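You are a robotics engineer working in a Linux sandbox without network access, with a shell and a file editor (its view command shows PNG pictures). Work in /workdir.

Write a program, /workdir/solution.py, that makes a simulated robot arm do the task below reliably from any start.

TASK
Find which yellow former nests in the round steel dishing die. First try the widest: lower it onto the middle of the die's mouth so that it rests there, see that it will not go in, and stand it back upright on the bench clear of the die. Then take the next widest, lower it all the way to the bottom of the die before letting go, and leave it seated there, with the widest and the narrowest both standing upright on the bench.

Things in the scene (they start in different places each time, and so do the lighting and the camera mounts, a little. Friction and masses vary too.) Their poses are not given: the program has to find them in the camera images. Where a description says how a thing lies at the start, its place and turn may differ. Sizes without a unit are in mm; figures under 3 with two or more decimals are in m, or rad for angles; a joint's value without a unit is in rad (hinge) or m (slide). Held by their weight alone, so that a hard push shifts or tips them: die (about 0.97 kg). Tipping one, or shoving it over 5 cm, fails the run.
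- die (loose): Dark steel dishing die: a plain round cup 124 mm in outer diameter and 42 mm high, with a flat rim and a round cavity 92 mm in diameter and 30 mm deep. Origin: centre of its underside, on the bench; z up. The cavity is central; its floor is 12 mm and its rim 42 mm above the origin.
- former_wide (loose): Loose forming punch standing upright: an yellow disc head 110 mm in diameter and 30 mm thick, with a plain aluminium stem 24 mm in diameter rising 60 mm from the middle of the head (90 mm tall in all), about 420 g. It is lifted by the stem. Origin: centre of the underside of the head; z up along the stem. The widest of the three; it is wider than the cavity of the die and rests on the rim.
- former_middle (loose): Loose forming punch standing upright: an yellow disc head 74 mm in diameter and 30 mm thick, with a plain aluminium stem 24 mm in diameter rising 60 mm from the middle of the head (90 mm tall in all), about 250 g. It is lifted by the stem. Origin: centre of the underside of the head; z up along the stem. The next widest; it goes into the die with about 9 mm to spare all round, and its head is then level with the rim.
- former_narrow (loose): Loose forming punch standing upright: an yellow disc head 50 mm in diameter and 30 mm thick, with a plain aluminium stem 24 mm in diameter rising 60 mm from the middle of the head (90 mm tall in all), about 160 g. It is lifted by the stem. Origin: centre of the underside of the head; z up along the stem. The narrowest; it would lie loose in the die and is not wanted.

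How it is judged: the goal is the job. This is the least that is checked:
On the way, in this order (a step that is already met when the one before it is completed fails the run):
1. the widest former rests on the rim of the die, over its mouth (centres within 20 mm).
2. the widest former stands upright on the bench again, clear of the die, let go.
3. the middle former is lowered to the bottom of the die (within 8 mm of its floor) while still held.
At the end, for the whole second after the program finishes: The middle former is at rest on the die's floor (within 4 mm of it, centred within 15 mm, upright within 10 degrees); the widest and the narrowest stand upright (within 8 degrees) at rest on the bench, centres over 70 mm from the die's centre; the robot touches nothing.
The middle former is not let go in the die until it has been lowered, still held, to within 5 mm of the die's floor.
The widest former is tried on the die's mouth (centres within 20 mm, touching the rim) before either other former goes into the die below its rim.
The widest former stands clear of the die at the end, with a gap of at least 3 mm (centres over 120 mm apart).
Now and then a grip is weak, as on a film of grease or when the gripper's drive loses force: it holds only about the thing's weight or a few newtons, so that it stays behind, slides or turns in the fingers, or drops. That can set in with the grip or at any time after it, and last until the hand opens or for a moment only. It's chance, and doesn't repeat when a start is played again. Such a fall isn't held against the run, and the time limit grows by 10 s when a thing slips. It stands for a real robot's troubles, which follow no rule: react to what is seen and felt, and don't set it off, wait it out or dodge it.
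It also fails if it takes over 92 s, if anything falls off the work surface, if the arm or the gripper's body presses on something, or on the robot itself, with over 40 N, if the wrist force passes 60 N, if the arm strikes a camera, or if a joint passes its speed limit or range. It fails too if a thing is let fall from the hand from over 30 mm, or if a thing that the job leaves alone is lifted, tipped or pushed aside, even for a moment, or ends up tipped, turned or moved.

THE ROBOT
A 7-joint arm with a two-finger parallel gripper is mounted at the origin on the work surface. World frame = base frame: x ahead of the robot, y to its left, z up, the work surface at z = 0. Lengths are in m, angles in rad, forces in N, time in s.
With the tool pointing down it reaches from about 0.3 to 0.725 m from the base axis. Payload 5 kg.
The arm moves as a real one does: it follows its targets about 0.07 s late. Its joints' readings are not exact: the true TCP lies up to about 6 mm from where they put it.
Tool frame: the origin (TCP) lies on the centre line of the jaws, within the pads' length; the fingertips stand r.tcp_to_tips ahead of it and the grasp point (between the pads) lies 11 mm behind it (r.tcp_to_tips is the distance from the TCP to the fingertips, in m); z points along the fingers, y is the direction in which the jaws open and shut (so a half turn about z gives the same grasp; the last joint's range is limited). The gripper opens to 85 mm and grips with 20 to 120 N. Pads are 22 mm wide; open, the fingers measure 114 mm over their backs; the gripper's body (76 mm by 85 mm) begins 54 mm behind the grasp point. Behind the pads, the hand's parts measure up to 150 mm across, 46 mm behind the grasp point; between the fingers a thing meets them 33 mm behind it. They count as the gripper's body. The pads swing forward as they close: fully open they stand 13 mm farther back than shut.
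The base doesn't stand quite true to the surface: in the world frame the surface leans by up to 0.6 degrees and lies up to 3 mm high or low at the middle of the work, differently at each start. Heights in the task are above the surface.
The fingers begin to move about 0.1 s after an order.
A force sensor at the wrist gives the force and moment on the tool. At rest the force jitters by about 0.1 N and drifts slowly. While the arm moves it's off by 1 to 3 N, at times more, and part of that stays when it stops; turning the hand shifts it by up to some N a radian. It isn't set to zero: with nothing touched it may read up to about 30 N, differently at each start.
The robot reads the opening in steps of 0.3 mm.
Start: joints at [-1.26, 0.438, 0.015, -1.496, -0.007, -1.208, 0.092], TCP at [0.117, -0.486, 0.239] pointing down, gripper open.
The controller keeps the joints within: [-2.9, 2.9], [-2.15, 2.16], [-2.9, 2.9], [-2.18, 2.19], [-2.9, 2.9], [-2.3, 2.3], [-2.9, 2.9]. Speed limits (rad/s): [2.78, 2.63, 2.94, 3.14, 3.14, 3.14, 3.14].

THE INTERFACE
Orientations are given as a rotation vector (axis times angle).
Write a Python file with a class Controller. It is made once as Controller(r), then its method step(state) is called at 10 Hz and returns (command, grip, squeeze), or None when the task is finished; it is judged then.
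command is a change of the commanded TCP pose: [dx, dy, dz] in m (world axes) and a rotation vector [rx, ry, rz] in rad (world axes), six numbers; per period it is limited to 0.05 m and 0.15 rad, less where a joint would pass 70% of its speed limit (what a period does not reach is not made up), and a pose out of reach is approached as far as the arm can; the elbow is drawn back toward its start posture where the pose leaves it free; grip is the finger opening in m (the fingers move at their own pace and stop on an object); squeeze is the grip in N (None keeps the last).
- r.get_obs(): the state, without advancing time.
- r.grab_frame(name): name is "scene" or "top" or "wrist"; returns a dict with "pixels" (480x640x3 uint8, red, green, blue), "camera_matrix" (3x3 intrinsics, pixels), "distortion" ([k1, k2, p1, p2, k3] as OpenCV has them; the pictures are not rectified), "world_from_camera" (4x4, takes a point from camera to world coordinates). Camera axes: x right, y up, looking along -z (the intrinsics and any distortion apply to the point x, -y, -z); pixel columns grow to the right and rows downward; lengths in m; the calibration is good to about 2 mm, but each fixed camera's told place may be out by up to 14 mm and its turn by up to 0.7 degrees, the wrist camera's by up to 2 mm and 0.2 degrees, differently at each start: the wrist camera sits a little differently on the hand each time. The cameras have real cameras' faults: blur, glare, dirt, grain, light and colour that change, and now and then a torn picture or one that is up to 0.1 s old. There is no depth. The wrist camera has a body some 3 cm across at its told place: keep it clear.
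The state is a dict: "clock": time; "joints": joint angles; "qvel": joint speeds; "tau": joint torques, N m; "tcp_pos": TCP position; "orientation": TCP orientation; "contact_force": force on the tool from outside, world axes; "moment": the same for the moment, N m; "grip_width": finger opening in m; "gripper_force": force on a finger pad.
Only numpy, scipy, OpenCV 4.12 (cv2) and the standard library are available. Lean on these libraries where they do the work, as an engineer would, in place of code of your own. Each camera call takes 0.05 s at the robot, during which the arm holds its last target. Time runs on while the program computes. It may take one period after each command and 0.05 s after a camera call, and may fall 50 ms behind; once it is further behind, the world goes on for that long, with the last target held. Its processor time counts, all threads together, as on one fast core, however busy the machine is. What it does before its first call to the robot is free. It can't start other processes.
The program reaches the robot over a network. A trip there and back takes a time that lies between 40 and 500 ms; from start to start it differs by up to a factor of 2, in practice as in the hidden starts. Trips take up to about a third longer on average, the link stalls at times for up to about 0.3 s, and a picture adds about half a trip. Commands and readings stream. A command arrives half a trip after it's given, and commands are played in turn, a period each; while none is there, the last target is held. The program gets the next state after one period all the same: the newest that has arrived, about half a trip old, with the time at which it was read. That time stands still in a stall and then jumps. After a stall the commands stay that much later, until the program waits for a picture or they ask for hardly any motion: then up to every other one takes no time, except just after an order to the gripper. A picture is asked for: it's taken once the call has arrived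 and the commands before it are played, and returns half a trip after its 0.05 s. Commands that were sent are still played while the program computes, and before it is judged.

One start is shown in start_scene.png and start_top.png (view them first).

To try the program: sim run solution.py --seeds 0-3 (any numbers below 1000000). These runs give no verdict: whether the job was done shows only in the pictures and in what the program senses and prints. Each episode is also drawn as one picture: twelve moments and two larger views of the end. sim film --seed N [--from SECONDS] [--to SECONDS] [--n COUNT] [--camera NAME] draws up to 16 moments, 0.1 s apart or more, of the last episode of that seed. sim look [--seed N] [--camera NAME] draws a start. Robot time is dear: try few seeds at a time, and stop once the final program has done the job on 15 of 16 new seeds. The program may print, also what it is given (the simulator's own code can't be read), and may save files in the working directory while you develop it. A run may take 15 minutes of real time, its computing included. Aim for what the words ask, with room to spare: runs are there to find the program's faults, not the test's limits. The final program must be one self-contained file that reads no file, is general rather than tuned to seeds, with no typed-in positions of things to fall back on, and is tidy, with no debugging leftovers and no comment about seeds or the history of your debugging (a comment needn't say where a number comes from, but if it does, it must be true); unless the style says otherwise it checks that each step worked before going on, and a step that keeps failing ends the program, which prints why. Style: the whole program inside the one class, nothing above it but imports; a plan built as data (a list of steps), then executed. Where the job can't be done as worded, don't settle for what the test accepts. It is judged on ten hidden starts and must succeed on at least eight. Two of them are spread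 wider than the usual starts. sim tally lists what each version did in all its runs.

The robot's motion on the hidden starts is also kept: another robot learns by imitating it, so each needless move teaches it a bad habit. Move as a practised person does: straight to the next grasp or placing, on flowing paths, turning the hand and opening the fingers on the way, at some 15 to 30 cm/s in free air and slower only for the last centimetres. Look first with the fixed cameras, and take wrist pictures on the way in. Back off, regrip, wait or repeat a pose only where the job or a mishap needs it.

View /workdir/start_scene.png

View /workdir/start_top.png

```bash
cd /workdir; ls -la; sim --help; sim run --help; sim look --help; sim film --help; nproc; python3 -c "import cv2,scipy,numpy;print(cv2.__version__,scipy.__version__,numpy.__version__)"
```

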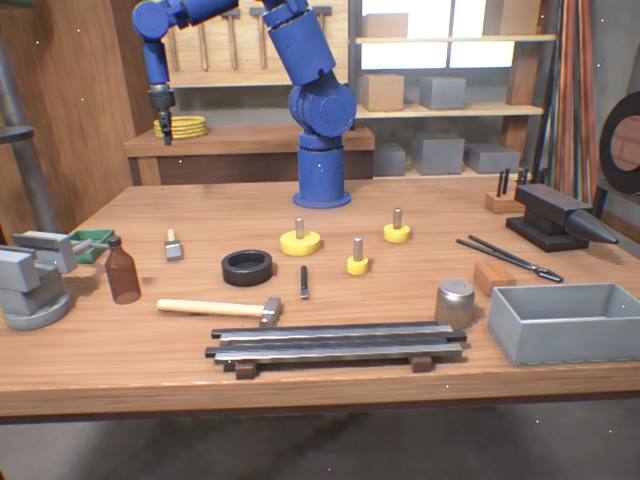

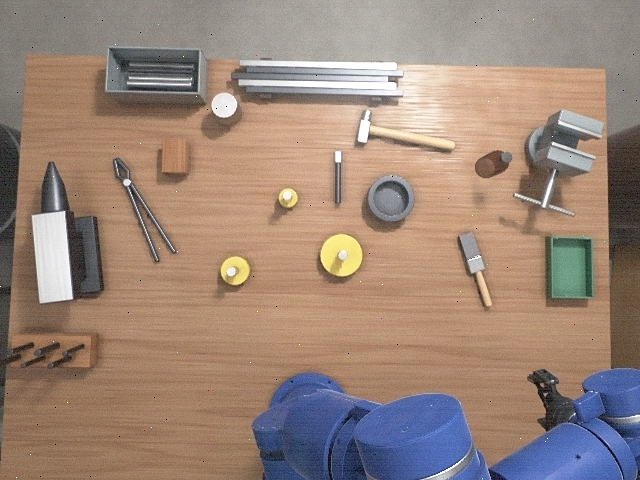

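```text
total 920
drwxr-xr-x  3 agent agent   4096 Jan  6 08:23 .
drwxr-xr-x 23 root  root    4096 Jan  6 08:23 ..
drwxr-xr-x  2 agent agent   4096 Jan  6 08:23 pics
-rw-r--r--  1 agent agent 357661 Jan  1  1970 start_scene.png
-rw-r--r--  1 agent agent 567293 Jan  1  1970 start_top.png
usage: sim [-h] {run,look,film,tally} ...

positional arguments:
  {run,look,film,tally}

options:
  -h, --help            show this help message and exit
usage: sim run [-h] [--seeds SEEDS] [--film] program

positional arguments:
  program

options:
  -h, --help     show this help message and exit
  --seeds SEEDS
  --film
usage: sim look [-h] [--seed SEED] [--camera CAMERA]

options:
  -h, --help       show this help message and exit
  --seed SEED
  --camera CAMERA
usage: sim film [-h] [--seed SEED] [--from START] [--to STOP] [--n N]
                [--camera CAMERA]

options:
  -h, --help       show this help message and exit
  --seed SEED
  --from START
  --to STOP
  --n N
  --camera CAMERA
4
4.12.0 1.16.1 2.3.5
```

```bash
cd /workdir; for s in 1 2 3 4 5 6; do sim look --seed $s --camera top; sim look --seed $s --camera scene; done; sim look --seed 1 --camera wrist; ls pics; sim tally
```

```text
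picture: /workdir/pics/look_1.png
picture: /workdir/pics/look_2.png
picture: /workdir/pics/look_3.png
picture: /workdir/pics/look_4.png
picture: /workdir/pics/look_5.png
picture: /workdir/pics/look_6.png
picture: /workdir/pics/look_7.png
picture: /workdir/pics/look_8.png
picture: /workdir/pics/look_9.png
picture: /workdir/pics/look_10.png
picture: /workdir/pics/look_11.png
picture: /workdir/pics/look_12.png
picture: /workdir/pics/look_13.png
look_1.png
look_10.png
look_11.png
look_12.png
look_13.png
look_2.png
look_3.png
look_4.png
look_5.png
look_6.png
look_7.png
look_8.png
look_9.png
no runs yet
```

```bash
cd /workdir; python3 -c "
import cv2,numpy as np
I=[cv2.imread(f'pics/look_{i}.png') for i in range(1,14)]
print(I[0].shape)
cv2.imwrite('m1.png',np.vstack([np.hstack(I[0:6:2]),np.hstack(I[6:12:2])]))
cv2.imwrite('m2.png',np.vstack([np.hstack(I[1:6:2]),np.hstack(I[7:12:2])]))
"
```

View /workdir/m1.png

View /workdir/m2.png

View /workdir/pics/look_13.png

```text
(480, 640, 3)
```

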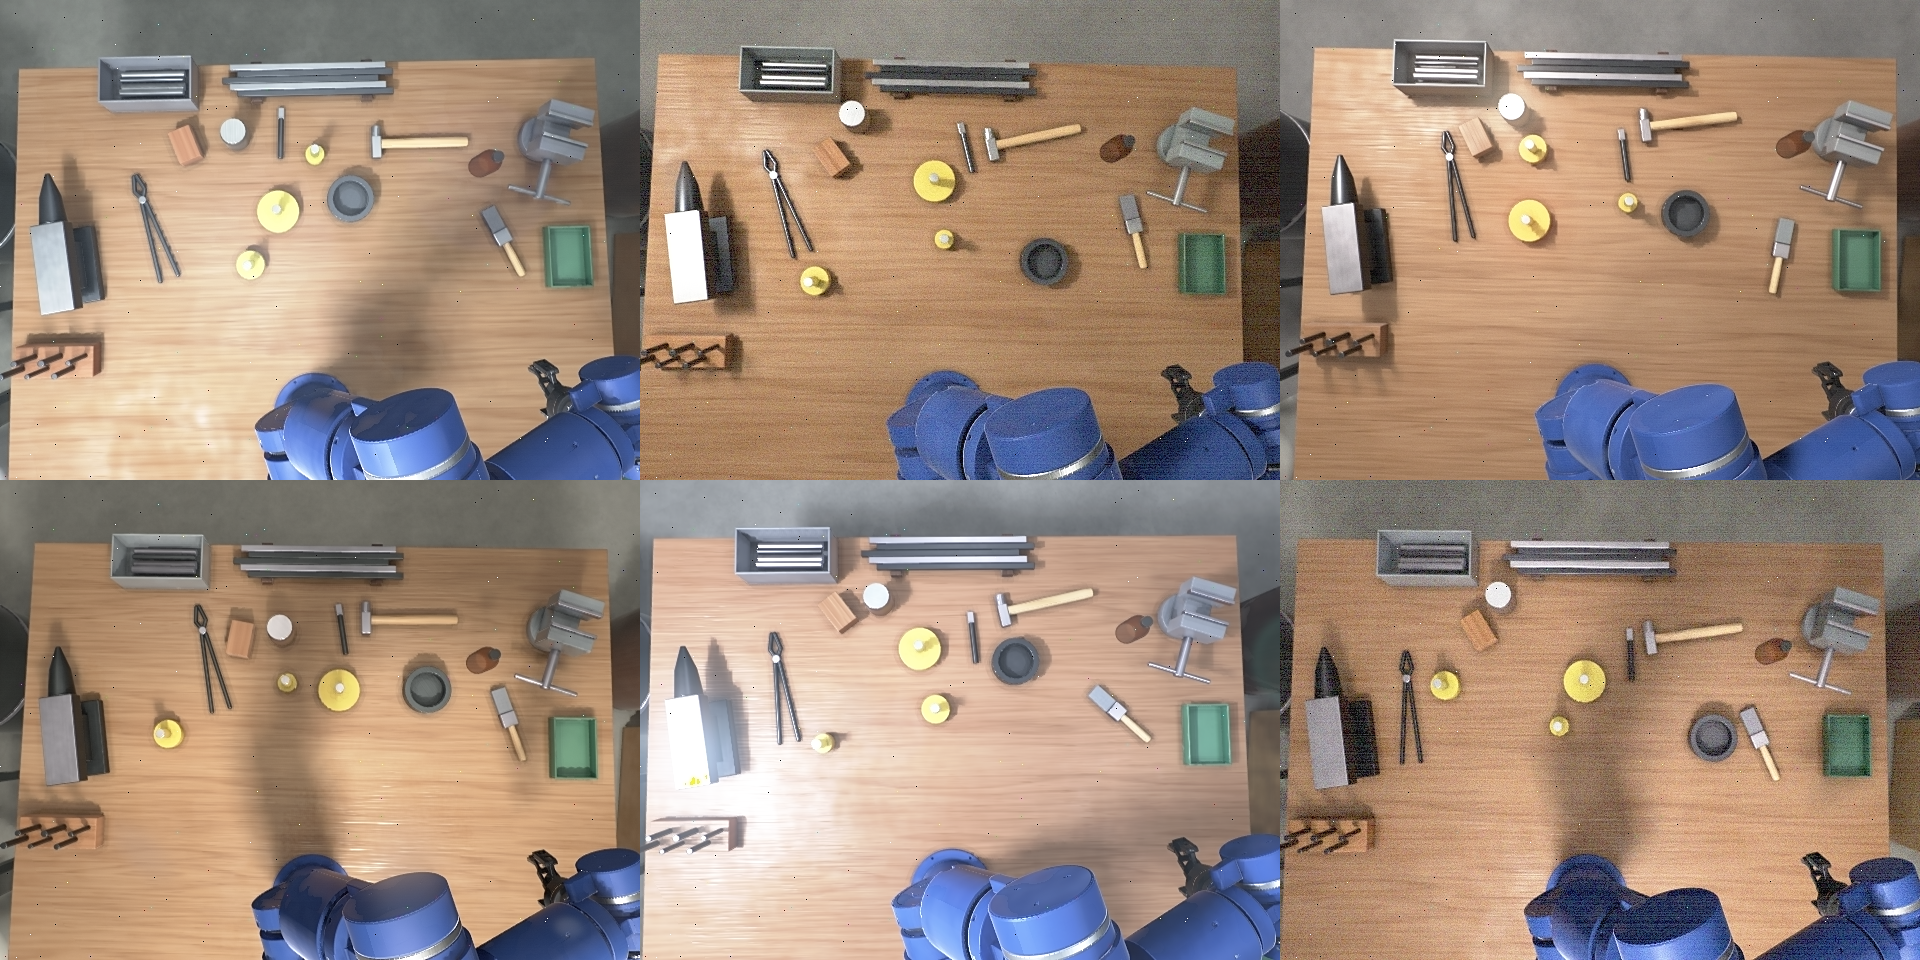

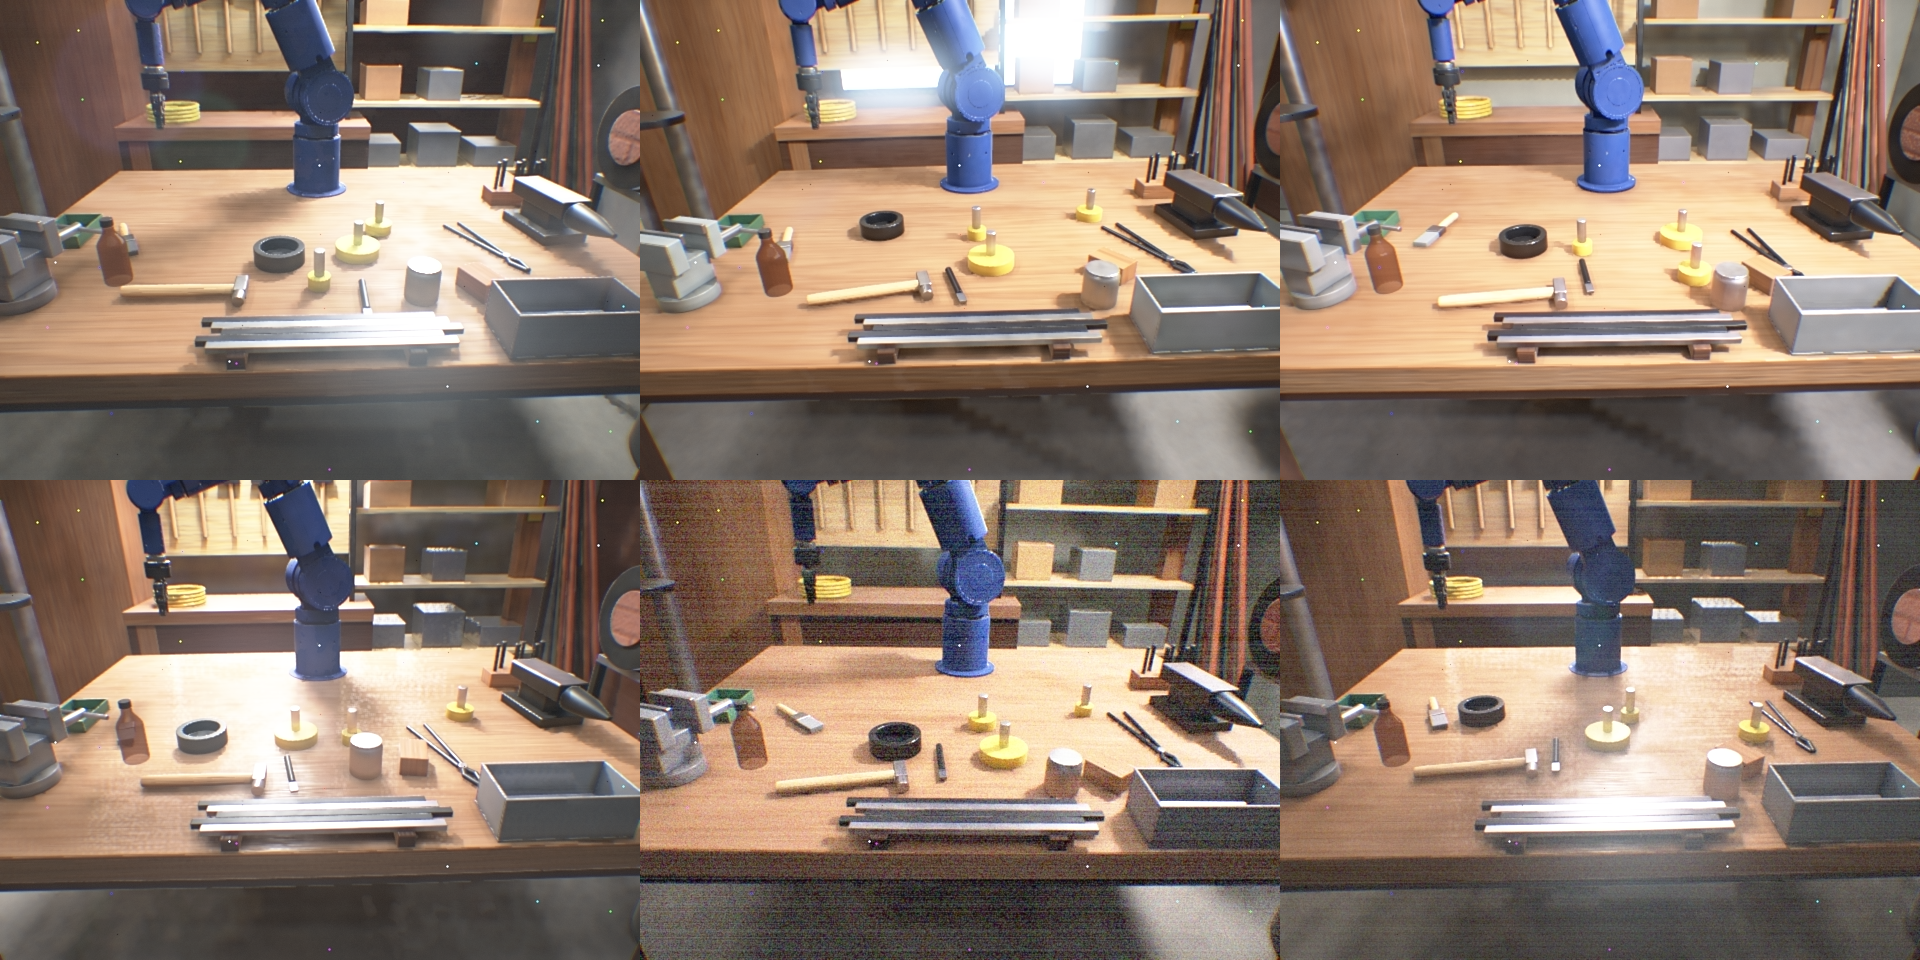

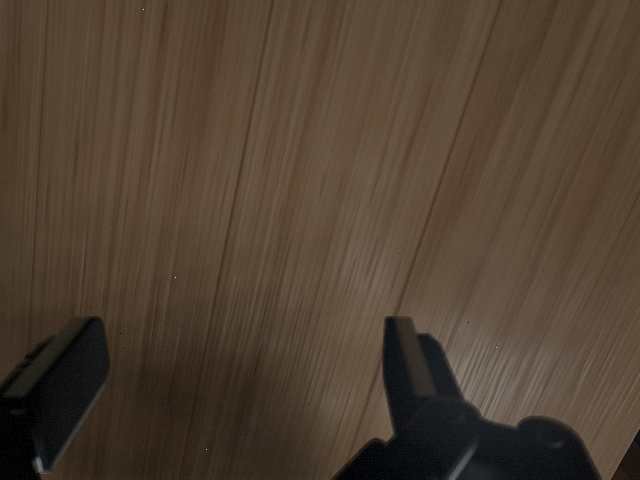

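```bash
cd /workdir; mkdir -p dev; cat > dev/probe.py <<'E'
import numpy as np, pickle
from scipy.spatial.transform import Rotation as R
class Controller:
    def __init__(s,r):
        s.r=r; s.n=0
        np.set_printoptions(precision=4,suppress=True)
        print(r.tcp_to_tips,[a for a in dir(r) if not a.startswith('_')])
        st=r.get_obs(); print(st)
        s.d={}
        for c in ('top','scene','wrist'):
            f=r.grab_frame(c); s.d[c]=f
            print(c,{k:v for k,v in f.items() if k!='pixels'}, r.get_obs()['clock'])
        T=np.eye(4);T[:3,:3]=R.from_rotvec(st['orientation']).as_matrix();T[:3,3]=st['tcp_pos']
        print(T);print(np.linalg.inv(T)@s.d['wrist']['world_from_camera'])
        pickle.dump(s.d,open('/workdir/dev/p.pkl','wb'))
    def step(s,st):
        s.n+=1
        print(s.n,round(st['clock'],3),st['tcp_pos'],st['contact_force'],st['grip_width'],st['gripper_force'])
        if s.n>22: return None
        if s.n==8:
            f=s.r.grab_frame('wrist'); o=s.r.get_obs(); print('pic',f['world_from_camera'][:3,3],o['clock'],o['tcp_pos'])
        return ([0.02 if s.n<14 else 0,0,0,0,0,0],0.085 if s.n<5 else 0.0,40)
E
sim run dev/probe.py --seeds 1
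```

```text
seed 1: ran (4.19 s)
  peaks (forces smoothed over 0.04 s; joint_speed as a share of its limit): {'wrist_N': 2.07, 'joint_speed': 0.17}
  printed:
    0.008 ['Unreachable', 'get_obs', 'grab_frame', 'tcp_to_tips']
    {'clock': 0.0, 'joints': array([-1.2597,  0.4381,  0.0151, -1.4968, -0.0067, -1.208 ,  0.0917]), 'qvel': array([-0.0019, -0.    ,  0.0024,  0.0019,  0.001 ,  0.0015,  0.0011]), 'tau': array([  0.3904, -70.6737,  -3.14  ,  18.9658,  -1.051 ,   0.016 ,
             0.0076]), 'tcp_pos': array([ 0.1168, -0.4858,  0.2388]), 'orientation': array([-2.4668,  1.9441,  0.0016]), 'contact_force': array([ 0.8379, -5.337 , -2.4216]), 'moment': array([ 0.0154, -0.0119,  0.0201]), 'gripper_force': 0.0, 'grip_width': 0.08544600000000001}
    top {'camera_matrix': array([[492.14,   0.  , 316.42],
           [  0.  , 492.14, 217.2 ],
           [  0.  ,   0.  ,   1.  ]]), 'distortion': array([0., 0., 0., 0., 0.]), 'world_from_camera': array([[-0.0199,  0.9977, -0.0641,  0.4228],
           [-0.9998, -0.0204, -0.0059, -0.0045],
           [-0.0072,  0.0639,  0.9979,  1.3225],
           [ 0.    ,  0.    ,  0.    ,  1.    ]])} 0.1167
    scene {'camera_matrix': array([[434.88,   0.  , 322.87],
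           [  0.  , 434.32, 239.47],
           [  0.  ,   0.  ,   1.  ]]), 'distortion': array([-0.0541,  0.0611, -0.001 , -0.0001, -0.0206]), 'world_from_camera': array([[ 0.0423, -0.4155,  0.9086,  1.5101],
           [ 0.999 ,  0.0073, -0.0431, -0.0483],
           [ 0.0112,  0.9096,  0.4154,  0.4765],
           [ 0.    ,  0.    ,  0.    ,  1.    ]])} 0.2833
    wrist {'camera_matrix': array([[489.59,   0.  , 316.41],
           [  0.  , 489.59, 217.19],
           [  0.  ,   0.  ,   1.  ]]), 'distortion': array([0., 0., 0., 0., 0.]), 'world_from_camera': array([[-0.9726,  0.2193,  0.0769,  0.1164],
           [-0.2324, -0.9187, -0.3194, -0.5731],
           [ 0.0006, -0.3285,  0.9445,  0.3734],
           [ 0.    ,  0.    ,  0.    ,  1.    ]])} 0.4417
    [[ 0.2337 -0.9723 -0.0003  0.1168]
     [-0.9723 -0.2337  0.0013 -0.4858]
     [-0.0013  0.     -1.      0.2388]
     [ 0.      0.      0.      1.    ]]
    [[-0.0013  0.9449  0.3273  0.0846]
     [ 1.      0.0014 -0.0001  0.0207]
     [-0.0006  0.3273 -0.9449 -0.1348]
     [ 0.      0.      0.      1.    ]]
    1 0.442 [ 0.1168 -0.4858  0.2388] [ 0.7783 -5.5277 -2.4666] 0.08544600000000001 0.0
    2 0.55 [ 0.1168 -0.4858  0.2388] [ 0.7766 -5.3362 -2.0962] 0.08544600000000001 0.0
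    3 0.65 [ 0.1235 -0.4862  0.24  ] [-0.0132 -4.8346 -4.0028] 0.085164 0.0
    4 0.75 [ 0.1424 -0.4874  0.2429] [ 0.932  -4.469  -4.5918] 0.08488200000000001 0.0
    5 0.85 [ 0.1653 -0.4874  0.2433] [ 0.0442 -5.8874 -2.9725] 0.08488200000000001 0.0
    6 0.942 [ 0.1845 -0.4871  0.2428] [ 0.287  -4.6475 -2.6899] 0.08488200000000001 0.0
    7 1.058 [ 0.2076 -0.4871  0.2426] [-0.7746 -6.058  -1.6497] 0.081498 0.0
    8 1.15 [ 0.2258 -0.4873  0.2428] [-0.8605 -6.1674 -4.0624] 0.069372 0.0
    pic [ 0.2391 -0.5736  0.3783] 1.2917 [ 0.2535 -0.4875  0.2427]
    9 1.408 [ 0.2592 -0.4862  0.2405] [ 1.062  -5.3663 -2.3771] 0.030456000000000004 0.0
    10 1.467 [ 0.2595 -0.4861  0.2408] [-1.0018 -4.0121 -3.4389] 0.021150000000000002 0.0
    11 1.6 [ 0.2842 -0.4888  0.2429] [-0.5222 -3.1199 -3.9876] 0.0008460000000000001 0.0
    12 1.7 [ 0.3075 -0.4878  0.2417] [ 0.224  -6.067  -2.8883] 0.0 0.0
    13 1.8 [ 0.3251 -0.4868  0.2405] [-0.4726 -4.0026 -1.022 ] 0.0 0.0
    14 1.9 [ 0.3433 -0.4876  0.2414] [ 0.9145 -4.5953 -0.8546] 0.0 0.0
    15 2.0 [ 0.3637 -0.488   0.2419] [ 0.6929 -4.9886 -3.1175] 0.0 0.0
    16 2.1 [ 0.3797 -0.487   0.2395] [ 3.1264 -5.1887 -2.2809] 0.0 0.0
    17 2.2 [ 0.3799 -0.486   0.2383] [ 1.3737 -4.9582 -3.2095] 0.0 0.0
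    18 2.3 [ 0.3793 -0.4855  0.2378] [ 1.5381 -4.8718 -2.6148] 0.0 0.0
    19 2.392 [ 0.3789 -0.4851  0.2374] [ 0.8298 -5.2396 -2.2782] 0.0 0.0
    20 2.492 [ 0.3788 -0.485   0.2374] [ 0.8163 -5.0359 -2.5116] 0.0 0.0
    21 2.6 [ 0.3787 -0.4851  0.2381] [ 0.742  -4.9954 -2.5346] 0.0 0.0
    22 2.692 [ 0.3777 -0.4857  0.239 ] [ 0.7992 -5.4162 -2.2329] 0.0 0.0
    23 2.8 [ 0.377  -0.4862  0.2395] [ 0.7281 -5.2837 -2.1644] 0.0 0.0
seed 1 drawn, picture: /workdir/pics/film_1_1.png
1 run
```

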